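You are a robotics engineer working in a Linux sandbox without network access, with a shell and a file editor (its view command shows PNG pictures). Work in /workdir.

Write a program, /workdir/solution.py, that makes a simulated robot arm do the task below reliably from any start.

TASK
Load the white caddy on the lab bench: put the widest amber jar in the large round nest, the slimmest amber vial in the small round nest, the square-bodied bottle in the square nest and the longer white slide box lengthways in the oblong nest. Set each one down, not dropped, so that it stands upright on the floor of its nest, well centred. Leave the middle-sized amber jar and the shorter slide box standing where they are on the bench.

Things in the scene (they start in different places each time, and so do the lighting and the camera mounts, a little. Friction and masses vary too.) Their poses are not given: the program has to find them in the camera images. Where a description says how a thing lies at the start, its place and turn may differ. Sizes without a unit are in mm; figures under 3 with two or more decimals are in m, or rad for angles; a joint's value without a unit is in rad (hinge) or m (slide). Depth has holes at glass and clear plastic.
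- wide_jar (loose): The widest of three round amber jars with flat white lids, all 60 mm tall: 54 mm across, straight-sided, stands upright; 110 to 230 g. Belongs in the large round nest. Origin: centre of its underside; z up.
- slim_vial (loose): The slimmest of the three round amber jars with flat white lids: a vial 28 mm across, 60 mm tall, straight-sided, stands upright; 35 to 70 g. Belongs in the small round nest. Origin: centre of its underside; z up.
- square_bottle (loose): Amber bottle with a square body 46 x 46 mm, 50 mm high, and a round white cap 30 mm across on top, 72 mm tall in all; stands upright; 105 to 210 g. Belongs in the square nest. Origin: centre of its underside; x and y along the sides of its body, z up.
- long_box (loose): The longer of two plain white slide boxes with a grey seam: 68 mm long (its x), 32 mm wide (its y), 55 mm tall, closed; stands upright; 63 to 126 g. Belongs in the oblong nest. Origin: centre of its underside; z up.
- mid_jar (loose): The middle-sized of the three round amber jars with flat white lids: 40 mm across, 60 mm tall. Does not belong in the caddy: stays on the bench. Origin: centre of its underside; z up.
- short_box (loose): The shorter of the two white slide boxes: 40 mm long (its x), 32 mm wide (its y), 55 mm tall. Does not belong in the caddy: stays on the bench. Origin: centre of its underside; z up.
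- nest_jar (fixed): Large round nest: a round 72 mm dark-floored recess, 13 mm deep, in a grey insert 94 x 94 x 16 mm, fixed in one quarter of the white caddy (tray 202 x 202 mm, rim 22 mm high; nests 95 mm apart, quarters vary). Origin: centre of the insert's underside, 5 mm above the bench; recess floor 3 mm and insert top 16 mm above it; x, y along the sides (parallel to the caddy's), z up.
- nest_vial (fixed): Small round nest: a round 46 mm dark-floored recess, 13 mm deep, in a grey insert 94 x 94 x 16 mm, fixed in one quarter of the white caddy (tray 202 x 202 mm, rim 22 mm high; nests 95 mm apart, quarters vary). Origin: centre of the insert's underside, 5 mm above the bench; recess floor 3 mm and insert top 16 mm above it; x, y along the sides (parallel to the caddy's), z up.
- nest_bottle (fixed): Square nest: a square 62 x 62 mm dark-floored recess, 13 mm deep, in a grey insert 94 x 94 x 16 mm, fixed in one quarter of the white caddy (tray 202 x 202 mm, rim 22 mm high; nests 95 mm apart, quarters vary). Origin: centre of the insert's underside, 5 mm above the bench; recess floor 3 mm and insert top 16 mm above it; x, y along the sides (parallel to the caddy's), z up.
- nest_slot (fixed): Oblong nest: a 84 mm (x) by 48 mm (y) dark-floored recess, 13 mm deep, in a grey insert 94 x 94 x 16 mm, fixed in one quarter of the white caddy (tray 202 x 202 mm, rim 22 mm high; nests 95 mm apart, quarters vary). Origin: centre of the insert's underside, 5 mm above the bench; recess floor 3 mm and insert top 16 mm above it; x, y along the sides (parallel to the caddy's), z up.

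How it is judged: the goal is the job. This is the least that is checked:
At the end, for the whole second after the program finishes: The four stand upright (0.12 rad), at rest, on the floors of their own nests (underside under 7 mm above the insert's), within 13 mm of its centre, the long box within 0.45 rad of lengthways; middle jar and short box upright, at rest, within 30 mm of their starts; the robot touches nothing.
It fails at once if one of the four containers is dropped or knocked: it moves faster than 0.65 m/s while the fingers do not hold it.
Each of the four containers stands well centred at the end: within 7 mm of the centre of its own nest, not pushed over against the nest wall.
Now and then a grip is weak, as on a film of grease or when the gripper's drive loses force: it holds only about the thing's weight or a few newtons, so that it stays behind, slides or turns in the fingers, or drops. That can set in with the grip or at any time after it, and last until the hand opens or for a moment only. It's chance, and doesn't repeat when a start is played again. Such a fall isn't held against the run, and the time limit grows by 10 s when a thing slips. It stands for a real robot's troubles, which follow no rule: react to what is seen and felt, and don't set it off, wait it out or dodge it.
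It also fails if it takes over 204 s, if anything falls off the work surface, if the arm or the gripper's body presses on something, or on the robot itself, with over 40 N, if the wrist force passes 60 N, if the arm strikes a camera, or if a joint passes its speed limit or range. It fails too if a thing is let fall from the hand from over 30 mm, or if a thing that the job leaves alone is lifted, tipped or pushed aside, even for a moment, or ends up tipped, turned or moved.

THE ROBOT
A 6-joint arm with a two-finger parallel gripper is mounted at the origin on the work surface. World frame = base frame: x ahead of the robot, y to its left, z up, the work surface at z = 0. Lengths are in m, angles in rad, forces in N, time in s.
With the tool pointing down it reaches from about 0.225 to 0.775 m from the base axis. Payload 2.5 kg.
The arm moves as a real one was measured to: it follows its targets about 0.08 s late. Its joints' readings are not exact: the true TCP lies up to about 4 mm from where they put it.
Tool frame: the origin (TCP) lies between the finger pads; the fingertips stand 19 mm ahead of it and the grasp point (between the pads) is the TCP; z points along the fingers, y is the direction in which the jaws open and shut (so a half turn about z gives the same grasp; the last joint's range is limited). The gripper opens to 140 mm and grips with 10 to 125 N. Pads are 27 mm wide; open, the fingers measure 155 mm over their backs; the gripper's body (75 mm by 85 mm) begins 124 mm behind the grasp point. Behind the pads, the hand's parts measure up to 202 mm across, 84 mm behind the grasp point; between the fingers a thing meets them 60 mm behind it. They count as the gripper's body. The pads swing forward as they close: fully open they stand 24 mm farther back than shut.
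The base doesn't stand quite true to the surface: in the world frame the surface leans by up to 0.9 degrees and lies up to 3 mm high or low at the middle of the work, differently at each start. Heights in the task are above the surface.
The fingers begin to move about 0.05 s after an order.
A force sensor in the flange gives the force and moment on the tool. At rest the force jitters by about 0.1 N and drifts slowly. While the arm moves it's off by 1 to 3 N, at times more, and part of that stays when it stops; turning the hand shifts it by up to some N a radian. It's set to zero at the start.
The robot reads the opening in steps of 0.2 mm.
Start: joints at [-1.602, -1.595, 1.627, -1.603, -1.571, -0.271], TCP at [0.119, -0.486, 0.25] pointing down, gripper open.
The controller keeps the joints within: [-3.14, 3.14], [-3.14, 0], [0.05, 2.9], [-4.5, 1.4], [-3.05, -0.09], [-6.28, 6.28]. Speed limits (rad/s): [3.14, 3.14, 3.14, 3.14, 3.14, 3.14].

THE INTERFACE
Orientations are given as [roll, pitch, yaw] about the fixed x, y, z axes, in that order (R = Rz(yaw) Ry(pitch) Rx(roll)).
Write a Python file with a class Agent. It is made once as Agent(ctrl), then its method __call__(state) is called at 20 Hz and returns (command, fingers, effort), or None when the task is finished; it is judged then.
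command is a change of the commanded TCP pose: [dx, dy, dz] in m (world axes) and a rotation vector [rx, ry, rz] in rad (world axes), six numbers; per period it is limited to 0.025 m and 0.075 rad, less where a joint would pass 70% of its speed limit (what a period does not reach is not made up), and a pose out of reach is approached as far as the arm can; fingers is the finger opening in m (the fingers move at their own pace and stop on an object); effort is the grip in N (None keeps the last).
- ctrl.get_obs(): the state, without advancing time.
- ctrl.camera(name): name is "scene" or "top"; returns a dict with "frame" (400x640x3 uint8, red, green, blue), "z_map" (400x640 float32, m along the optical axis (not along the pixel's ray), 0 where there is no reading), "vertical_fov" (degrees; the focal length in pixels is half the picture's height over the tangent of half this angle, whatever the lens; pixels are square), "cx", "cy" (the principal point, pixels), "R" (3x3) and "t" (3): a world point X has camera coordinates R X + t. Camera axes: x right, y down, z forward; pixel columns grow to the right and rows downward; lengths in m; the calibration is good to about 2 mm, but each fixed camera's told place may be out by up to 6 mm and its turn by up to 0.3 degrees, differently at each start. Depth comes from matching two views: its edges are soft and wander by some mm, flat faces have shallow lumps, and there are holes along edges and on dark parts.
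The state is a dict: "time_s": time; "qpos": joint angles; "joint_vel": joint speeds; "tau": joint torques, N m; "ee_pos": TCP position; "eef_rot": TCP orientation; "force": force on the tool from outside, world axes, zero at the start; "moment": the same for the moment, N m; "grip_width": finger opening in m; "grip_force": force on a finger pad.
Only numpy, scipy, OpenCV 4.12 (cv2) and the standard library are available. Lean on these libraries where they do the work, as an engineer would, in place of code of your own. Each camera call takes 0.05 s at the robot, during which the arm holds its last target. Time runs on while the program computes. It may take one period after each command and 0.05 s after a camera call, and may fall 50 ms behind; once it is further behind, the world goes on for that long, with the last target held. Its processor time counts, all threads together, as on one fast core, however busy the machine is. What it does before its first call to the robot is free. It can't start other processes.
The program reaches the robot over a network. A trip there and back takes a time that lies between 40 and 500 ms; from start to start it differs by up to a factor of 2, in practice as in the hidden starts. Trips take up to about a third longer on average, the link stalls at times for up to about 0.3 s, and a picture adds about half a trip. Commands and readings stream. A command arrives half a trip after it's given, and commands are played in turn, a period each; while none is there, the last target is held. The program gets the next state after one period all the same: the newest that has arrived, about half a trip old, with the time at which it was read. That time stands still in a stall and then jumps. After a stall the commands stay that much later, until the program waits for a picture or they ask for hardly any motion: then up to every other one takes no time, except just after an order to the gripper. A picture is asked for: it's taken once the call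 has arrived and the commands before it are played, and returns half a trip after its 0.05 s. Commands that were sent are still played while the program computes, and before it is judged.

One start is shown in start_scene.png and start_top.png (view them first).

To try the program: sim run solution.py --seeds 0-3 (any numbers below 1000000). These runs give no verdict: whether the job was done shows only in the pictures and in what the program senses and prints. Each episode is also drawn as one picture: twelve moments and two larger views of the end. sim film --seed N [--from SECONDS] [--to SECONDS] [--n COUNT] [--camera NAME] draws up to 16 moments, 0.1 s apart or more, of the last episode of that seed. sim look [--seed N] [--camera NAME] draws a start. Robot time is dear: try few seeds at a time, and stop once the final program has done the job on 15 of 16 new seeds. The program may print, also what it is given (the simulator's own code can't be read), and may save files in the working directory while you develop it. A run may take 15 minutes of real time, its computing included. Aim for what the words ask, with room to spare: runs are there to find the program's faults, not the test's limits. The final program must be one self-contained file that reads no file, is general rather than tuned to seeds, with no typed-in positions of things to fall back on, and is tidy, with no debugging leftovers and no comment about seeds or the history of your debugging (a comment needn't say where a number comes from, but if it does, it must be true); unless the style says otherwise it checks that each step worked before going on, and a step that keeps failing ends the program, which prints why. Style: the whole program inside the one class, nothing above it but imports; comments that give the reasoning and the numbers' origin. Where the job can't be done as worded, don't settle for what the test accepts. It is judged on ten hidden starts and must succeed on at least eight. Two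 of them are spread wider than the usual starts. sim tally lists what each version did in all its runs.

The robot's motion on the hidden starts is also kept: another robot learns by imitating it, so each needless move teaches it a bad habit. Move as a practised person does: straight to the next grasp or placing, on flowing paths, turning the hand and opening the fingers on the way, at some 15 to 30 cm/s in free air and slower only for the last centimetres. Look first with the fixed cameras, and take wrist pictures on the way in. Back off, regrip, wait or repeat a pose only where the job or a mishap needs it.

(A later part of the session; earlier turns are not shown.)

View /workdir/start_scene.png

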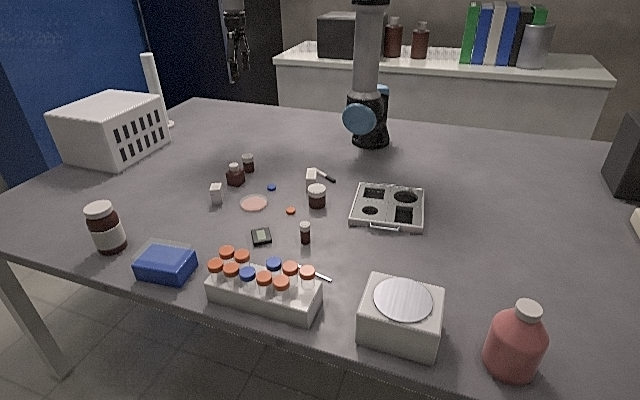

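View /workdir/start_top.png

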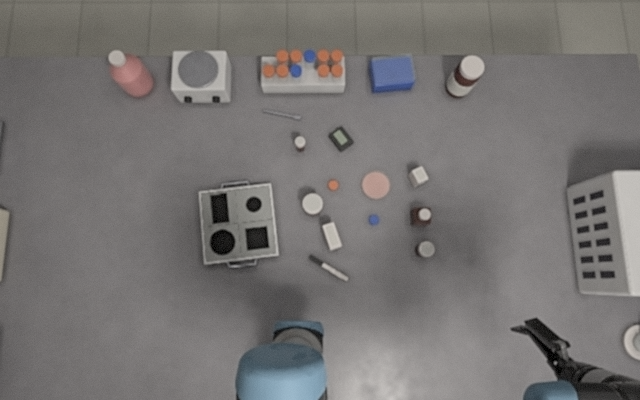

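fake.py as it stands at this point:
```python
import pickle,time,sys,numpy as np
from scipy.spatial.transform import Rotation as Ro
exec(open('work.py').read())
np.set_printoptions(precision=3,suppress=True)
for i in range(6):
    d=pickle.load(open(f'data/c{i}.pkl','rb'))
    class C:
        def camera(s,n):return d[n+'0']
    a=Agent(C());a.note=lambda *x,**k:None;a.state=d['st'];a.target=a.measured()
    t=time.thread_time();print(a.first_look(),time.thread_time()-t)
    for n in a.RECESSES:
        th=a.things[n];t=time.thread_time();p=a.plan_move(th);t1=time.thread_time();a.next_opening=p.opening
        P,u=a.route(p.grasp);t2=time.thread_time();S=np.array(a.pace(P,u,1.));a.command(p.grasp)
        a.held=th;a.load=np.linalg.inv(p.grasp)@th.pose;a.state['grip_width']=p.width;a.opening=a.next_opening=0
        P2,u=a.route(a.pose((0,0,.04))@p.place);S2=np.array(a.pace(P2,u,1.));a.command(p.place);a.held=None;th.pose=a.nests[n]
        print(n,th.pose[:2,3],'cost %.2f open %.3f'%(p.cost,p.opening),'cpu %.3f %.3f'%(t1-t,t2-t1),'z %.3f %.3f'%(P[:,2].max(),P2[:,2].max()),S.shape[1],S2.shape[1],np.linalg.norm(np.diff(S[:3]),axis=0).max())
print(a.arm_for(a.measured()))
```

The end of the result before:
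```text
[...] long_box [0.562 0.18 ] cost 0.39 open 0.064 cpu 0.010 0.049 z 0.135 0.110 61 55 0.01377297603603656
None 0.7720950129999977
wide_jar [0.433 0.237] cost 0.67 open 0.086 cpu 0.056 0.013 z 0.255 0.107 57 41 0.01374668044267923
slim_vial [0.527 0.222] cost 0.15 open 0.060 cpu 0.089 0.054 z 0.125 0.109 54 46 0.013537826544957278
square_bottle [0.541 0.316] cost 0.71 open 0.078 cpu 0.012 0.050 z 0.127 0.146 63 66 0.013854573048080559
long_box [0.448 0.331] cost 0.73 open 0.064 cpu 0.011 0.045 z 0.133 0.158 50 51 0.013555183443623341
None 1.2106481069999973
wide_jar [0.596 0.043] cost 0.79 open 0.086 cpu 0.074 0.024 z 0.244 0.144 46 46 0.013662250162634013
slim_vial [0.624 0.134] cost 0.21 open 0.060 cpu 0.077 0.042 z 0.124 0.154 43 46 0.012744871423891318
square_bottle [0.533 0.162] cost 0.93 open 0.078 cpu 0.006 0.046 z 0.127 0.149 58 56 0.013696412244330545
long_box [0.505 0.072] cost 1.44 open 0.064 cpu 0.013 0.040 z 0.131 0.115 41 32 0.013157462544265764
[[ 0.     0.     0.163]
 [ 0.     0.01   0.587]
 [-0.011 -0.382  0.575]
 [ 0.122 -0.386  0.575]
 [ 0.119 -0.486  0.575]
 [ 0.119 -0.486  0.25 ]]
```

```bash
cd /workdir; sim run dev.py --seeds 0-1; ls pics
```

```text
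seed 0: ran (39.77 s, 0.37 s of it while the program computed)
  peaks (forces smoothed over 0.04 s; joint_speed as a share of its limit): {'wrist_N': 36.67, 'joint_speed': 0.34}
  printed:
    0.00 plan long_box 0.774 0.064
    6.76 sight long_box [4. 1.] 0.447
    8.81 touch 22 0.349
    8.81 left at [ 0.27  0.05 -0.07] [-0.41 -3.44  5.48]
    9.71 plan wide_jar 0.152 0.086
    13.70 sight wide_jar [-0.25  1.5 ] 0.424
    15.78 touch 22 0.373
    15.78 left at [ 0.22  0.01 -0.08] [-0.67 -3.19  5.44]
    16.71 plan slim_vial 0.424 0.060
    22.71 sight slim_vial [-1.    3.25] 0.561
    25.06 touch 26 0.545
    25.06 left at [ 0.48  0.07 -0.12] [-0.96 -3.02  5.36]
    26.01 plan square_bottle 1.135 0.078
    32.05 sight square_bottle [0.   3.25] 0.408
    34.09 touch 19 -0.383
    34.09 left at [-0.35 -0.02  0.09] [ 0.26 -2.83  5.29]
    34.99 END
    FINAL wide_jar [ 1.  -1.5] t0.00 s0.55 | slim_vial [ 1. -2.] t0.00 s0.52 | square_bottle [ 1. -2.] t-0.12 s0.42 | long_box [2.  1.5] t-0.02 s0.53
    log_17985878.pkl
seed 1: ran (41.61 s, 0.31 s of it while the program computed)
  peaks (forces smoothed over 0.04 s; joint_speed as a share of its limit): {'wrist_N': 41.8, 'joint_speed': 0.34}
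  printed:
    0.00 plan long_box 1.024 0.064
    7.22 sight long_box [5.75 2.75] 0.539
    9.53 touch 25 0.848
    9.53 left at [ 0.74  0.2  -0.17] [ 4.   -3.86  5.05]
    10.47 plan slim_vial 0.152 0.060
    14.93 sight slim_vial [2.75 3.  ] 0.606
    17.08 touch 22 -0.242
    17.08 left at [-0.1   0.01  0.05] [ 2.2  -5.53  5.01]
    18.05 plan wide_jar 0.453 0.086
    23.02 sight wide_jar [-0.25  2.5 ] 0.522
    25.05 touch 20 -0.626
    25.05 left at [-0.56 -0.04  0.13] [ 2.85 -5.59  4.97]
    25.96 plan square_bottle 0.834 0.078
    33.23 sight square_bottle [-0.25  4.25] 0.405
    35.42 touch 22 -0.040
    35.42 left at [-0.03  0.03  0.01] [ 4.73 -5.34  4.87]
    36.37 END
    FINAL wide_jar [-3.  -1.5] t0.00 s0.54 | slim_vial [-1.  -0.5] t0.00 s0.57 | square_bottle [-0.5  1.5] t-0.07 s0.41 | long_box [2.5 1. ] t0.00 s0.58
    log_17992822.pkl
seed 0 drawn, picture: /workdir/pics/film_8_0.png
seed 1 drawn, picture: /workdir/pics/film_8_1.png
2 run
film_8_0.png
film_8_1.png
```

```bash
cd /workdir; cat > lg.py <<'E'
import pickle,sys,numpy as np
np.set_printoptions(precision=1,suppress=True,linewidth=200)
L=pickle.load(open('data/'+sys.argv[1],'rb'))
for s in L['states']:
    if float(sys.argv[2])<=s['time_s']<=float(sys.argv[3]):
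        print('%.2f'%s['time_s'],s['ee_pos']*1e3,s['target'][:3,3]*1e3,'F',s['force'],'w %.1f g %.1f'%(s['grip_width']*1e3,s['grip_force']),s['cmd'] and '%.0f'%(s['cmd'][1]*1e3),'cpu %.0f'%(s['cpu']*1e3))
E
python3 lg.py log_17985878.pkl 3.2 10.4
cat > sv.py <<'E'
import pickle,sys,numpy as np,cv2
from types import SimpleNamespace as R
rows=[]
for f in sys.argv[1:]:
  L=pickle.load(open('data/'+f,'rb'));row=[]
  M=L['attrs']['mounts']['scene']
  for t,a,k in L['notes']:
    if 'edges' not in k:continue
    c=L['pics'][k['view']][2];fo=200/np.tan(np.radians(c['vertical_fov'])/2)
    P=(k['edges'][0]+k['shift']-M[:3,3])@M[:3,:3];p=P[:,:2]/P[:,2:]*fo+(c['cx'],c['cy'])
    x0,y0=(p.mean(0)-(28,36)).astype(int)
    im=cv2.resize(c['frame'][y0:y0+64,x0:x0+56,::-1],None,fx=7,fy=7,interpolation=cv2.INTER_CUBIC)
    for q in (p-(x0,y0)+.5)*7-.5:cv2.circle(im,tuple(np.rint(q).astype(int)),1,(0,255,0),-1)
    row.append(im)
  rows+=row
while len(rows)%4:rows.append(rows[0]*0)
cv2.imwrite('a.png',np.vstack([np.hstack(rows[i:i+4]) for i in range(0,len(rows),4)]))
E
python3 sv.py log_17985878.pkl log_17992822.pkl
```

View /workdir/a.png

View /workdir/pics/film_8_0.png

```text
3.22 [ 458.7 -382.1   66. ] [ 480.5 -391.9   42.6] F [-4.3 -1.4  0.5] w 63.9 g 0.0 0 cpu 0
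3.27 [ 466.6 -385.5   60.1] [ 480.5 -391.9   42.6] F [-4.2 -0.4  0.3] w 63.9 g 0.0 0 cpu 0
3.31 [ 470.1 -387.1   57.2] [ 480.5 -391.9   42.6] F [-3.7 -1.4 -1. ] w 63.9 g 0.0 0 cpu 0
3.34 [ 473.  -388.4   54.6] [ 480.5 -391.9   42.6] F [-4.4 -1.2 -0.6] w 63.9 g 0.0 0 cpu 2
3.42 [ 477.8 -390.6   48.9] [ 480.5 -391.9   42.6] F [-5.1 -0.7 -0.2] w 63.9 g 0.0 0 cpu 1
3.48 [ 479.3 -391.3   46.3] [ 480.5 -391.9   42.6] F [-5.  -0.1 -0.2] w 63.9 g 0.0 0 cpu 2
3.52 [ 480.  -391.6   44.3] [ 480.5 -391.9   42.6] F [-4.8  0.1 -0.7] w 63.9 g 0.0 0 cpu 0
3.55 [ 480.2 -391.7   43.5] [ 480.5 -391.9   42.6] F [-5.  -0.3 -0.7] w 63.9 g 0.0 0 cpu 0
3.60 [ 480.4 -391.8   42.7] [ 480.5 -391.9   42.6] F [-5.5  0.  -0.9] w 58.2 g 0.0 0 cpu 0
3.66 [ 480.4 -391.9   42.5] [ 480.5 -391.9   42.6] F [-5.2 -0.4 -0.6] w 43.7 g 0.0 0 cpu 0
3.72 [ 480.5 -392.    42.6] [ 480.5 -391.9   44. ] F [-5.7 -2.1  0.5] w 31.5 g 15.8 0 cpu 44
3.77 [ 480.5 -392.    42.7] [ 480.5 -391.7   46.5] F [-5.2 -0.1 -0.4] w 31.5 g 15.9 0 cpu 0
3.83 [ 480.5 -392.    42.7] [ 480.6 -391.2   51.4] F [-5.4 -0.3 -0.4] w 31.5 g 15.9 0 cpu 0
3.86 [ 480.5 -392.    42.7] [ 480.7 -389.7   57.9] F [-5.1 -0.3 -0.2] w 31.5 g 15.9 0 cpu 0
3.91 [ 480.5 -392.    42.7] [ 481.  -386.    65.8] F [-5.  -0.  -0.5] w 31.5 g 15.9 0 cpu 1
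3.97 [ 480.5 -392.    42.7] [ 481.5 -379.5   74.2] F [-5.1 -0.3 -0.5] w 31.5 g 15.9 0 cpu 0
4.01 [ 480.5 -392.    42.7] [ 482.3 -370.1   81.6] F [-4.9 -0.1 -0.4] w 31.5 g 15.9 0 cpu 1
4.06 [ 480.5 -391.9   42.7] [ 483.2 -358.1   87.8] F [-5.2 -0.1 -1.5] w 31.5 g 15.8 0 cpu 0
4.12 [ 480.4 -391.7   43.6] [ 484.2 -345.    92. ] F [-4.8 -0.8 -2.1] w 31.5 g 15.8 0 cpu 0
4.13 [ 480.4 -391.7   44.1] [ 485.2 -331.6   95. ] F [-4.7 -1.5 -1.8] w 31.5 g 15.8 0 cpu 0
4.18 [ 480.3 -391.4   46.7] [ 486.2 -318.    96.9] F [-5.  -1.  -2.6] w 31.5 g 15.8 0 cpu 0
4.28 [ 480.5 -389.4   56.4] [ 487.2 -304.4   98.1] F [-4.7 -1.4 -1.7] w 31.5 g 15.8 0 cpu 0
4.33 [ 480.8 -386.1   63.8] [ 488.2 -290.8   98.9] F [-6.2 -1.7 -1.9] w 31.5 g 15.8 0 cpu 0
4.37 [ 481.2 -381.5   70.5] [ 489.3 -277.1   99.6] F [-6.2 -2.1 -1.7] w 31.5 g 15.8 0 cpu 0
4.41 [ 481.8 -374.9   77. ] [ 490.3 -263.5  100.4] F [-6.2 -1.  -0.7] w 31.5 g 15.8 0 cpu 2
4.47 [ 483.1 -360.7   85.9] [ 491.3 -249.9  101.1] F [-4.5 -0.4 -0.9] w 31.5 g 15.8 0 cpu 0
4.53 [ 484.1 -348.1   90.7] [ 492.3 -236.3  101.9] F [-4.5 -0.  -0.4] w 31.5 g 15.8 0 cpu 2
4.58 [ 485.1 -334.8   94.1] [ 493.3 -222.8  102.6] F [-5.  -0.4 -1.2] w 31.5 g 15.8 0 cpu 0
4.62 [ 486.  -323.5   96.1] [ 494.3 -209.2  103.4] F [-5.5 -1.2 -0.6] w 31.5 g 15.8 0 cpu 0
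4.67 [ 487.  -309.9   97.6] [ 495.3 -195.7  104.1] F [-5.1 -1.6 -1.7] w 31.5 g 15.8 0 cpu 2
4.72 [ 488.  -296.2   98.6] [ 496.3 -182.2  104.9] F [-5.5 -1.2 -0.7] w 31.5 g 15.8 0 cpu 0
4.78 [ 489.1 -280.2   99.5] [ 497.4 -168.7  105.6] F [-6.  -1.8 -0.7] w 31.5 g 15.8 0 cpu 0
4.82 [ 490.  -268.9  100.1] [ 498.4 -155.2  106.4] F [-5.  -1.1 -1.6] w 31.5 g 15.8 0 cpu 0
4.84 [ 490.5 -262.1  100.5] [ 499.4 -141.7  107.1] F [-5.5 -1.  -0.8] w 31.5 g 15.8 0 cpu 2
4.92 [ 492.2 -239.4  101.7] [ 500.4 -128.2  107.9] F [-5.  -0.2 -0.6] w 31.5 g 15.8 0 cpu 0
4.97 [ 493.2 -225.8  102.4] [ 501.4 -114.8  108.6] F [-5.4 -1.6 -1.4] w 31.5 g 15.8 0 cpu 2
5.03 [ 494.2 -212.3  103.2] [ 502.4 -101.3  109.3] F [-5.1 -1.1 -1.2] w 31.5 g 15.8 0 cpu 0
5.07 [ 495.  -201.   103.8] [503.4 -87.9 110.1] F [-5.4 -1.8 -2.5] w 31.5 g 15.8 0 cpu 0
5.12 [ 496.2 -185.2  104.7] [504.4 -74.4 110.8] F [-7.5 -1.2 -2. ] w 31.5 g 15.8 0 cpu 0
5.17 [ 497.2 -171.7  105.4] [505.4 -61.  111.6] F [-6.6 -2.9 -1.7] w 31.5 g 15.8 0 cpu 1
5.22 [ 498.2 -158.2  106.2] [506.4 -47.5 112.3] F [-4.5 -2.1 -0.9] w 31.5 g 15.8 0 cpu 3
5.28 [ 499.2 -144.8  106.9] [507.4 -34.1 113. ] F [-6.1 -2.  -1.5] w 31.5 g 15.8 0 cpu 0
5.33 [ 500.2 -131.3  107.6] [508.4 -20.6 113.8] F [-6.6 -0.9 -2.5] w 31.5 g 15.8 0 cpu 0
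5.34 [ 500.6 -126.8  107.9] [509.4  -7.2 114.5] F [-6.3 -1.  -0.5] w 31.5 g 15.8 0 cpu 0
5.38 [ 501.4 -115.6  108.5] [510.4   6.3 115.3] F [-6.2 -0.5 -0.9] w 31.5 g 15.8 0 cpu 0
5.47 [503.1 -93.2 109.8] [511.4  19.8 116. ] F [-7.1 -1.1 -0.7] w 31.5 g 15.8 0 cpu 0
5.53 [504.3 -77.5 110.6] [512.4  33.3 116.8] F [-6.6 -1.9  0.2] w 31.5 g 15.8 0 cpu 0
5.58 [505.2 -64.1 111.3] [513.4  46.8 117.5] F [-6.9 -1.3 -0.4] w 31.5 g 15.8 0 cpu 0
5.62 [506.3 -50.6 112.1] [514.4  60.3 118.3] F [-7.1 -1.  -1.3] w 31.5 g 15.8 0 cpu 0
5.67 [507.1 -39.4 112.7] [515.4  73.9 119. ] F [-5.2 -1.4  0.1] w 31.5 g 15.8 0 cpu 0
5.72 [508.1 -26.  113.4] [516.5  87.4 119.7] F [-6.  -2.9 -0.2] w 31.5 g 15.8 0 cpu 0
5.75 [508.8 -17.  113.9] [517.5 101.  120.5] F [-6.6 -2.2 -0.4] w 31.5 g 15.8 0 cpu 0
5.81 [509.9  -1.3 114.8] [518.5 114.6 121.2] F [-6.4 -1.5 -0.7] w 31.5 g 15.8 0 cpu 0
5.86 [510.9  12.2 115.6] [519.5 128.2 122. ] F [-6.7 -2.4 -0.8] w 31.5 g 15.8 0 cpu 1
5.88 [511.4  18.9 115.9] [520.5 141.8 122.7] F [-6.8 -3.2  0.3] w 31.5 g 15.8 0 cpu 0
5.93 [512.4  32.4 116.7] [521.5 155.5 123.5] F [-5.8 -1.3 -0.1] w 31.5 g 15.8 0 cpu 2
6.02 [514.1  54.9 117.9] [522.6 169.1 124.1] F [-7.6 -1.4 -0.5] w 31.5 g 15.8 0 cpu 0
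6.08 [515.3  70.7 118.8] [523.6 182.8 124.4] F [-7.4 -0.9 -0.8] w 31.5 g 15.8 0 cpu 0
6.12 [516.1  82.  119.4] [524.6 196.5 124.1] F [-7.7 -1.8 -1. ] w 31.5 g 15.8 0 cpu 0
6.17 [517.2  95.5 120.2] [525.6 210.1 122.9] F [-8.  -2.6 -0.1] w 31.5 g 15.8 0 cpu 0
6.22 [518.3 111.4 121. ] [526.5 221.9 120.9] F [-8.7 -3.7 -0.9] w 31.5 g 15.8 0 cpu 0
6.28 [519.4 125.  121.8] [527.2 231.6 118.1] F [-8.6 -2.1 -0.8] w 31.5 g 15.8 0 cpu 0
6.33 [520.4 138.6 122.5] [527.7 238.9 114.5] F [-8.6 -2.9  0.3] w 31.5 g 15.8 0 cpu 0
6.37 [521.2 150.  123.1] [528.1 244.  110.6] F [-8.1 -2.9 -1.2] w 31.5 g 15.8 0 cpu 0
6.42 [522.4 165.9 123.9] [528.3 247.1 106.7] F [-9.  -2.3 -1.6] w 31.5 g 15.8 0 cpu 0
6.47 [523.5 179.6 124.2] [528.4 248.7 103.2] F [-8.4 -2.1 -0.3] w 31.5 g 15.8 0 cpu 0
6.53 [524.5 193.3 124. ] [528.4 249.5 100.3] F [-8.5 -3.8 -1. ] w 31.5 g 15.8 0 cpu 0
6.58 [525.6 206.6 123. ] [528.4 249.7  98.5] F [-8.5 -2.  -0.4] w 31.5 g 15.8 0 cpu 0
6.62 [526.4 218.7 121.2] [528.5 249.8  97.3] F [-8.4 -1.4 -0.1] w 31.5 g 15.8 0 cpu 0
6.67 [527.  227.3 119.1] [528.5 249.8  97.3] F [-6.7 -1.  -0.6] w 31.5 g 15.8 0 cpu 0
6.71 [527.4 234.4 116.4] [528.5 249.8  97.3] F [-6.7 -0.7 -0. ] w 31.5 g 15.8 0 cpu 0
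6.76 [527.8 240.8 112.7] [528.4 249.5  96. ] F [-8.4 -1.2 -0.5] w 31.5 g 15.8 0 cpu 237
7.25 [528.4 249.8  97.2] [528.4 248.8  93.7] F [-8.1 -2.3 -1.2] w 31.5 g 15.8 0 cpu 0
7.31 [528.4 249.8  97.2] [528.3 247.8  89.1] F [-7.8 -2.2 -1.1] w 31.5 g 15.8 0 cpu 0
7.36 [528.4 249.8  97.2] [528.3 246.9  82.7] F [-7.9 -2.3 -1.1] w 31.5 g 15.8 0 cpu 0
7.41 [528.4 249.8  97.2] [528.2 246.5  76.2] F [-8.2 -2.4 -0.9] w 31.5 g 15.8 0 cpu 0
7.47 [528.4 249.8  97.2] [528.2 246.5  71.1] F [-8.  -2.5 -0.9] w 31.5 g 15.8 0 cpu 0
7.52 [528.5 249.7  96.9] [528.2 246.5  67. ] F [-7.8 -2.  -0.4] w 31.5 g 15.8 0 cpu 0
7.57 [528.5 249.4  95.8] [528.2 246.5  63.8] F [-7.7 -1.7 -0.4] w 31.5 g 15.8 0 cpu 0
7.60 [528.5 249.   94.3] [528.2 246.6  61.6] F [-7.5 -1.7 -0.1] w 31.5 g 15.8 0 cpu 0
7.65 [528.4 248.3  91.2] [528.2 246.6  60.1] F [-7.9 -2.7 -2.2] w 31.5 g 15.8 0 cpu 0
7.71 [528.4 247.7  87.9] [528.2 246.6  59.8] F [-7.8 -1.3  0.7] w 31.5 g 15.8 0 cpu 0
7.76 [528.5 247.1  83. ] [528.2 246.6  59.5] F [-7.7 -1.7  0.4] w 31.5 g 15.8 0 cpu 0
7.81 [528.3 246.6  76.9] [528.2 246.6  59.2] F [-7.2 -2.2 -1.6] w 31.5 g 15.8 0 cpu 0
7.87 [528.1 246.5  70.9] [528.2 246.6  58.9] F [-7.4 -2.2 -0.7] w 31.5 g 15.8 0 cpu 2
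7.92 [528.  246.5  66.8] [528.2 246.6  58.6] F [-7.7 -0.8 -0.9] w 31.5 g 15.8 0 cpu 0
7.97 [528.  246.5  63.7] [528.2 246.6  58.3] F [-8.1 -2.4 -1.2] w 31.5 g 15.8 0 cpu 0
8.02 [528.  246.5  61.5] [528.2 246.6  58. ] F [-7.8 -2.6 -1. ] w 31.5 g 15.8 0 cpu 0
8.06 [528.  246.5  60.4] [528.2 246.6  57.7] F [-7.4 -1.9 -1.5] w 31.5 g 15.8 0 cpu 0
8.11 [528.  246.6  59.7] [528.2 246.6  57.4] F [-7.3 -2.  -0.8] w 31.5 g 15.8 0 cpu 0
8.16 [528.1 246.6  59.4] [528.2 246.6  57.1] F [-7.6 -2.  -0.7] w 31.5 g 15.8 0 cpu 0
8.22 [528.1 246.6  59.1] [528.2 246.6  56.8] F [-7.8 -2.1 -0.4] w 31.5 g 15.8 0 cpu 0
8.27 [528.1 246.6  58.8] [528.2 246.6  56.5] F [-7.8 -1.9 -0.6] w 31.5 g 15.8 0 cpu 0
8.32 [528.1 246.6  58.5] [528.2 246.6  56.2] F [-7.8 -2.  -0.3] w 31.5 g 15.8 0 cpu 0
8.36 [528.1 246.6  58.3] [528.2 246.6  55.9] F [-7.9 -2.7 -0.3] w 31.5 g 15.8 0 cpu 0
8.41 [528.1 246.6  58. ] [528.2 246.6  55.6] F [-8.1 -2.4 -0.3] w 31.5 g 15.8 0 cpu 0
8.43 [528.1 246.6  57.9] [528.2 246.6  55.3] F [-8.2 -2.5 -0.3] w 31.5 g 15.8 0 cpu 0
8.46 [528.1 246.6  57.7] [528.2 246.6  55. ] F [-7.9 -2.1 -0.3] w 31.5 g 15.8 0 cpu 1
8.53 [528.1 246.6  57.3] [528.2 246.6  54.7] F [-8.  -2.2 -0.5] w 31.5 g 15.8 0 cpu 0
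8.57 [528.1 246.6  57. ] [528.2 246.6  54.4] F [-7.8 -2.3 -0.6] w 31.5 g 15.8 0 cpu 0
8.66 [528.1 246.6  56.5] [528.2 246.6  54.1] F [-8.  -2.6 -0.9] w 31.5 g 15.8 0 cpu 0
8.70 [528.1 246.6  56.3] [528.2 246.6  53.8] F [-7.8 -2.3 -0.5] w 31.5 g 15.8 0 cpu 3
8.76 [528.1 246.6  55.9] [528.2 246.7  53.5] F [-7.8 -2.   0.5] w 31.5 g 15.9 0 cpu 0
8.81 [528.1 246.6  55.8] [528.2 246.7  53.5] F [-11.6  -2.9   7.4] w 31.5 g 16.5 0 cpu 0
8.86 [528.2 246.7  55.7] [528.2 246.7  53.5] F [-12.5  -2.9  10.3] w 31.5 g 16.8 0 cpu 0
8.90 [528.2 246.7  55.7] [528.2 246.7  53.5] F [-13.9  -3.1  13.5] w 31.5 g 17.1 0 cpu 0
8.95 [528.3 246.7  55.6] [528.2 246.7  53.5] F [-15.6  -3.4  17.6] w 31.5 g 17.4 0 cpu 0
9.02 [528.4 246.8  55.6] [528.2 246.7  53.5] F [-17.3  -4.   23.1] w 31.5 g 17.9 0 cpu 0
9.07 [528.5 246.8  55.5] [528.2 246.7  53.5] F [-19.   -4.8  25.9] w 31.5 g 18.1 0 cpu 0
9.12 [528.5 246.8  55.4] [528.2 246.7  53.5] F [-20.7  -5.   29.4] w 31.5 g 18.4 0 cpu 0
9.17 [528.5 246.9  55.4] [528.2 246.7  53.5] F [-21.5  -5.   31.8] w 31.5 g 18.6 0 cpu 0
9.20 [528.5 246.9  55.4] [528.2 246.7  53.5] F [-21.5  -4.9  31.4] w 31.5 g 18.6 0 cpu 0
9.25 [528.5 246.9  55.4] [528.2 246.7  53.5] F [-21.5  -4.9  31.4] w 31.5 g 18.6 0 cpu 0
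9.32 [528.5 246.9  55.4] [528.2 246.7  53.5] F [-21.4  -5.   31. ] w 31.5 g 18.6 48 cpu 0
9.37 [528.5 246.9  55.4] [528.2 246.7  53.5] F [-21.1  -5.   31. ] w 31.5 g 18.6 48 cpu 0
9.42 [528.5 246.9  55.4] [528.2 246.7  53.5] F [-21.3  -4.9  31. ] w 31.5 g 18.6 48 cpu 0
9.45 [528.5 246.9  55.4] [528.2 246.7  53.5] F [-21.3  -4.9  31. ] w 31.5 g 18.6 48 cpu 0
9.45 [528.5 246.9  55.4] [528.2 246.7  53.5] F [-21.3  -4.9  31. ] w 31.5 g 18.6 48 cpu 0
9.53 [528.5 246.9  55.4] [528.2 246.7  53.5] F [-21.2  -5.1  30.9] w 31.5 g 18.6 48 cpu 0
9.62 [528.5 246.9  55.4] [528.2 246.7  53.5] F [-21.3  -5.   31.1] w 31.5 g 18.6 48 cpu 0
9.67 [528.6 246.9  55.3] [528.2 246.7  53.5] F [-7.7 -2.1  2.1] w 33.8 g 0.0 48 cpu 2
9.71 [528.4 246.8  54.4] [528.2 246.6  54.9] F [-8.  -2.6 -0.6] w 43.5 g 0.0 48 cpu 164
9.73 [528.3 246.7  54. ] [528.2 246.6  57.4] F [-7.8 -2.6 -0.4] w 46.7 g 0.0 48 cpu 3
9.78 [528.2 246.7  53.7] [528.3 246.3  62.1] F [-7.8 -2.8 -0.1] w 47.4 g 0.0 48 cpu 1
9.86 [528.2 246.7  53.6] [528.5 245.7  68.8] F [-8.1 -2.7  0.1] w 47.6 g 0.0 48 cpu 3
9.91 [528.2 246.7  53.6] [529.1 243.8  77.1] F [-7.8 -2.8  0.2] w 47.6 g 0.0 48 cpu 2
9.93 [528.2 246.7  53.6] [530.5 239.8  86.6] F [-7.9 -2.6  0.1] w 47.6 g 0.0 48 cpu 3
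9.98 [528.2 246.7  53.5] [532.6 233.4  95.8] F [-7.7 -2.6  0.2] w 47.6 g 0.0 48 cpu 0
10.05 [528.1 246.6  53.7] [535.6 224.5 103.4] F [-7.8 -2.5 -0.4] w 47.6 g 0.0 86 cpu 2
10.11 [528.  246.6  54.8] [539.3 213.3 109.6] F [-7.8 -2.3 -0. ] w 47.6 g 0.0 86 cpu 0
10.16 [528.  246.5  57.1] [543.4 201.2 113.6] F [-7.7 -1.6 -1.4] w 47.6 g 0.0 86 cpu 1
10.21 [528.  246.2  61.3] [547.6 188.8 116.1] F [-8.7 -1.9 -1.8] w 47.6 g 0.0 86 cpu 1
10.26 [528.2 245.6  67.4] [551.8 176.3 117.5] F [-9.1 -1.7 -1.8] w 47.6 g 0.0 86 cpu 2
10.31 [528.9 243.8  75.2] [555.9 163.9 118. ] F [-8.3 -2.1 -0.8] w 47.6 g 0.0 86 cpu 0
10.33 [529.4 242.3  79.7] [560.1 151.6 118.1] F [-7.8 -1.1 -1.3] w 47.6 g 0.0 86 cpu 0
10.38 [531.2 237.6  88.9] [564.3 139.2 118.1] F [-8.7 -0.6 -0.6] w 47.6 g 0.0 86 cpu 2
```

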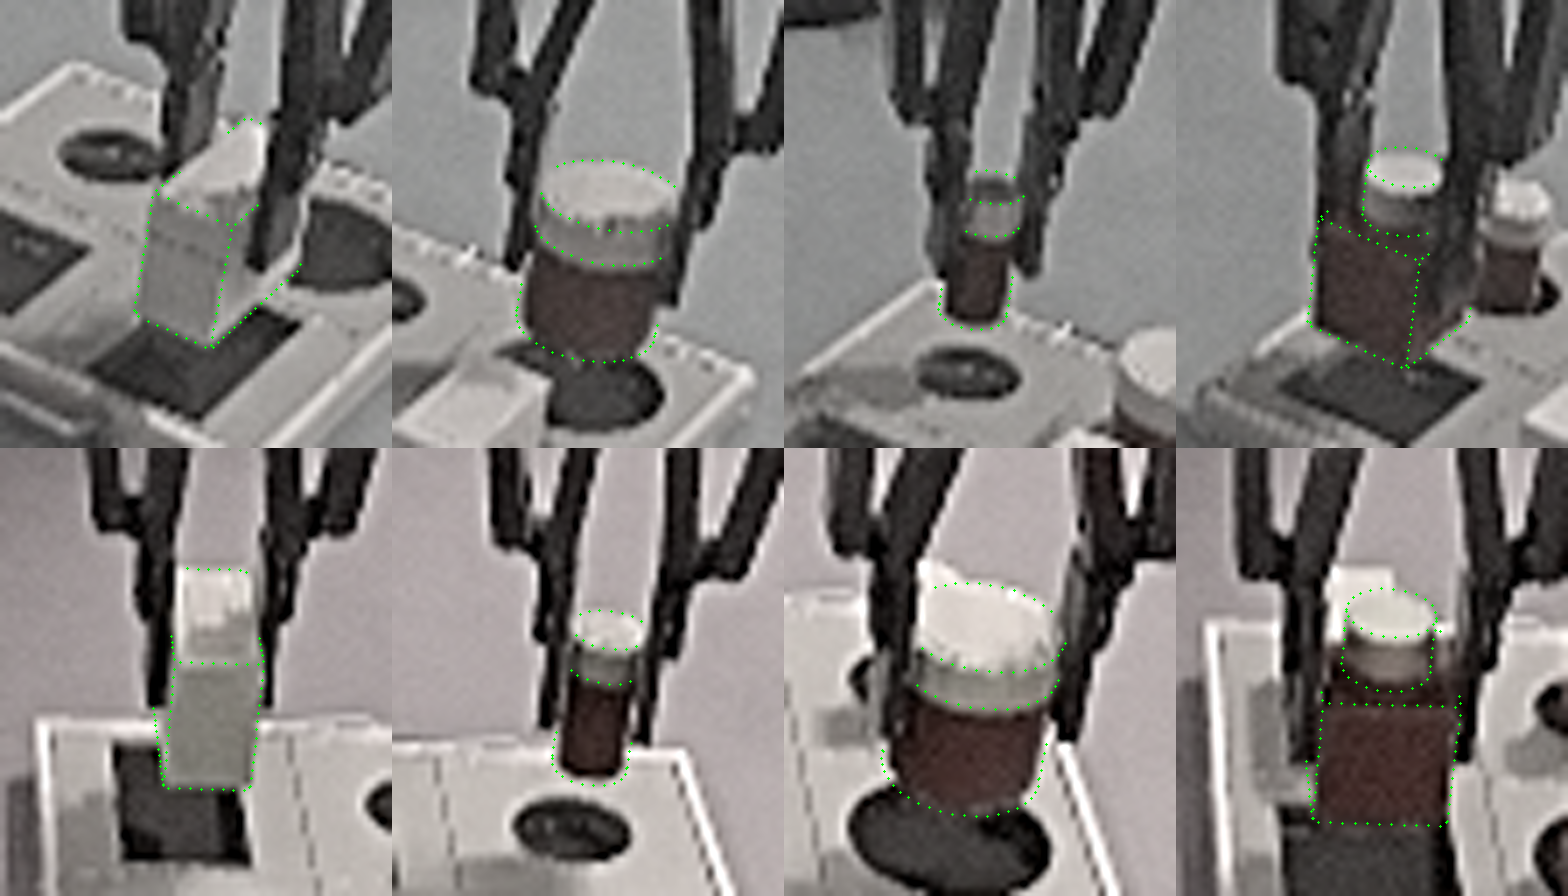

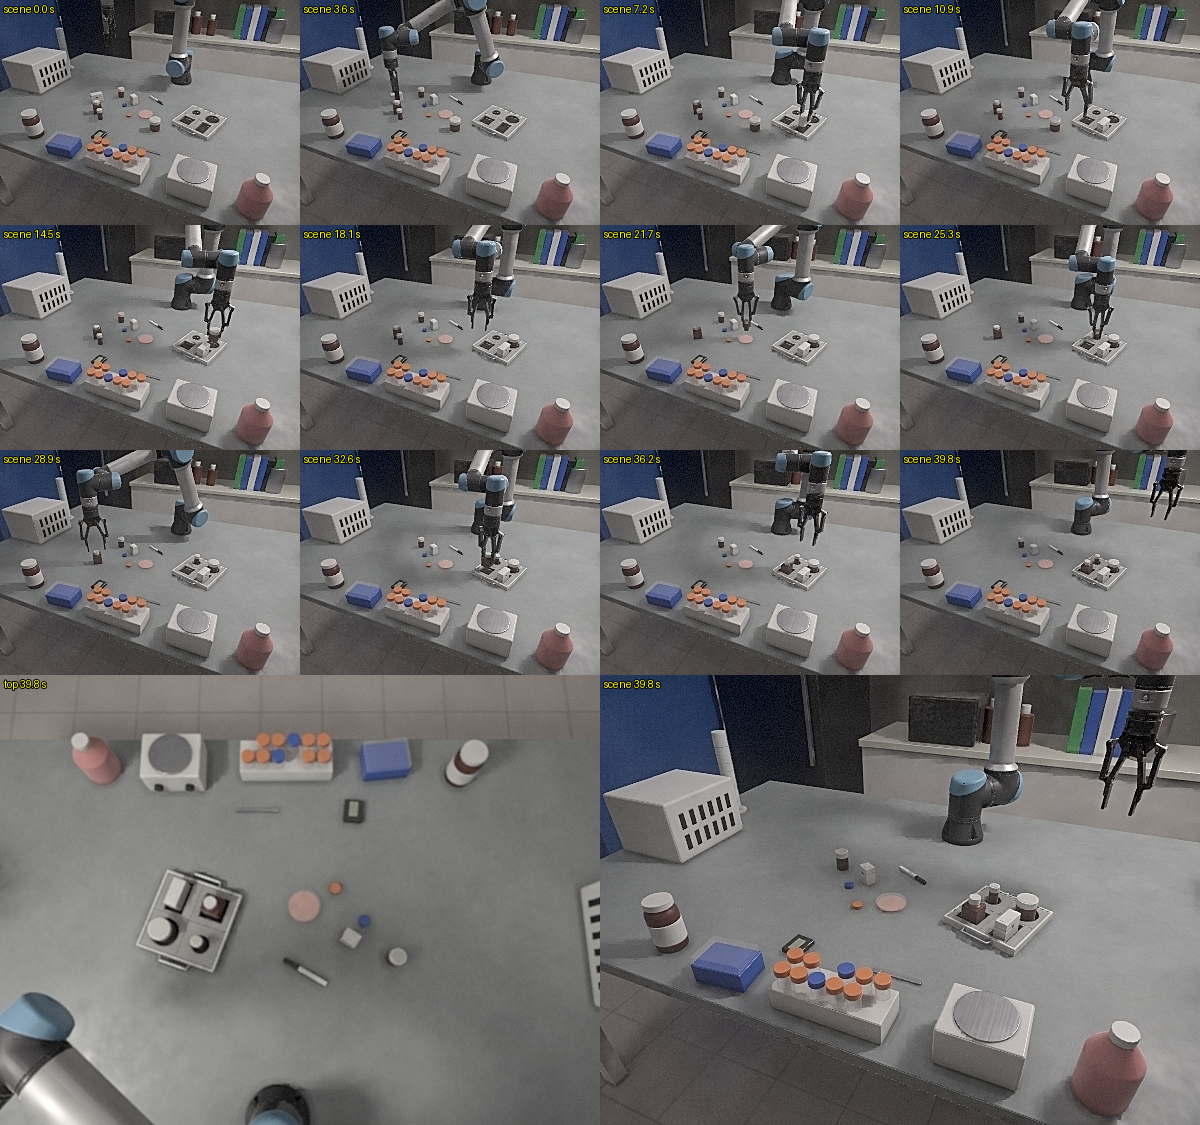

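```bash
cd /workdir; cat > seam.py <<'E'
import pickle,time,sys,numpy as np
exec(open('work.py').read())
rows=[]
for i in range(6):
    d=pickle.load(open(f'data/c{i}.pkl','rb'))
    class C:
        def camera(s,n):return d[n+'0']
    a=Agent(C());a.first_look();v=a.picture('scene');row=[]
    for n in ('long_box','short_box'):
        th=a.things[n];T,s=a.align([v],lambda v,T:a.edges(v,th,T,a.others(th)),th.pose,.006,np.arange(-2,3)*.05)
        eye=(v.pose[:3,3]-T[:3,3])@T[:3,:3];A,B=th.half
        z,s=np.meshgrid(np.linspace(.06,-.005,195),np.linspace(-.04,.04,240),indexing='ij')
        for P in (np.dstack([s,0*s+B*np.sign(eye[1]),z]),np.dstack([0*s+A*np.sign(eye[0]),s,z])):
            row.append(a.sample(v.colour,a.project(v,a.apply(T,P)))[...,::-1])
    rows.append(np.hstack(row))
cv2.imwrite('a.png',np.clip((np.vstack(rows)-60)*1.6,0,255))
E
OPENBLAS_NUM_THREADS=1 python3 seam.py
```

View /workdir/a.png

```text
[ WARN:0@5.477] global loadsave.cpp:1063 imwrite_ Unsupported depth image for selected encoder is fallbacked to CV_8U.
```

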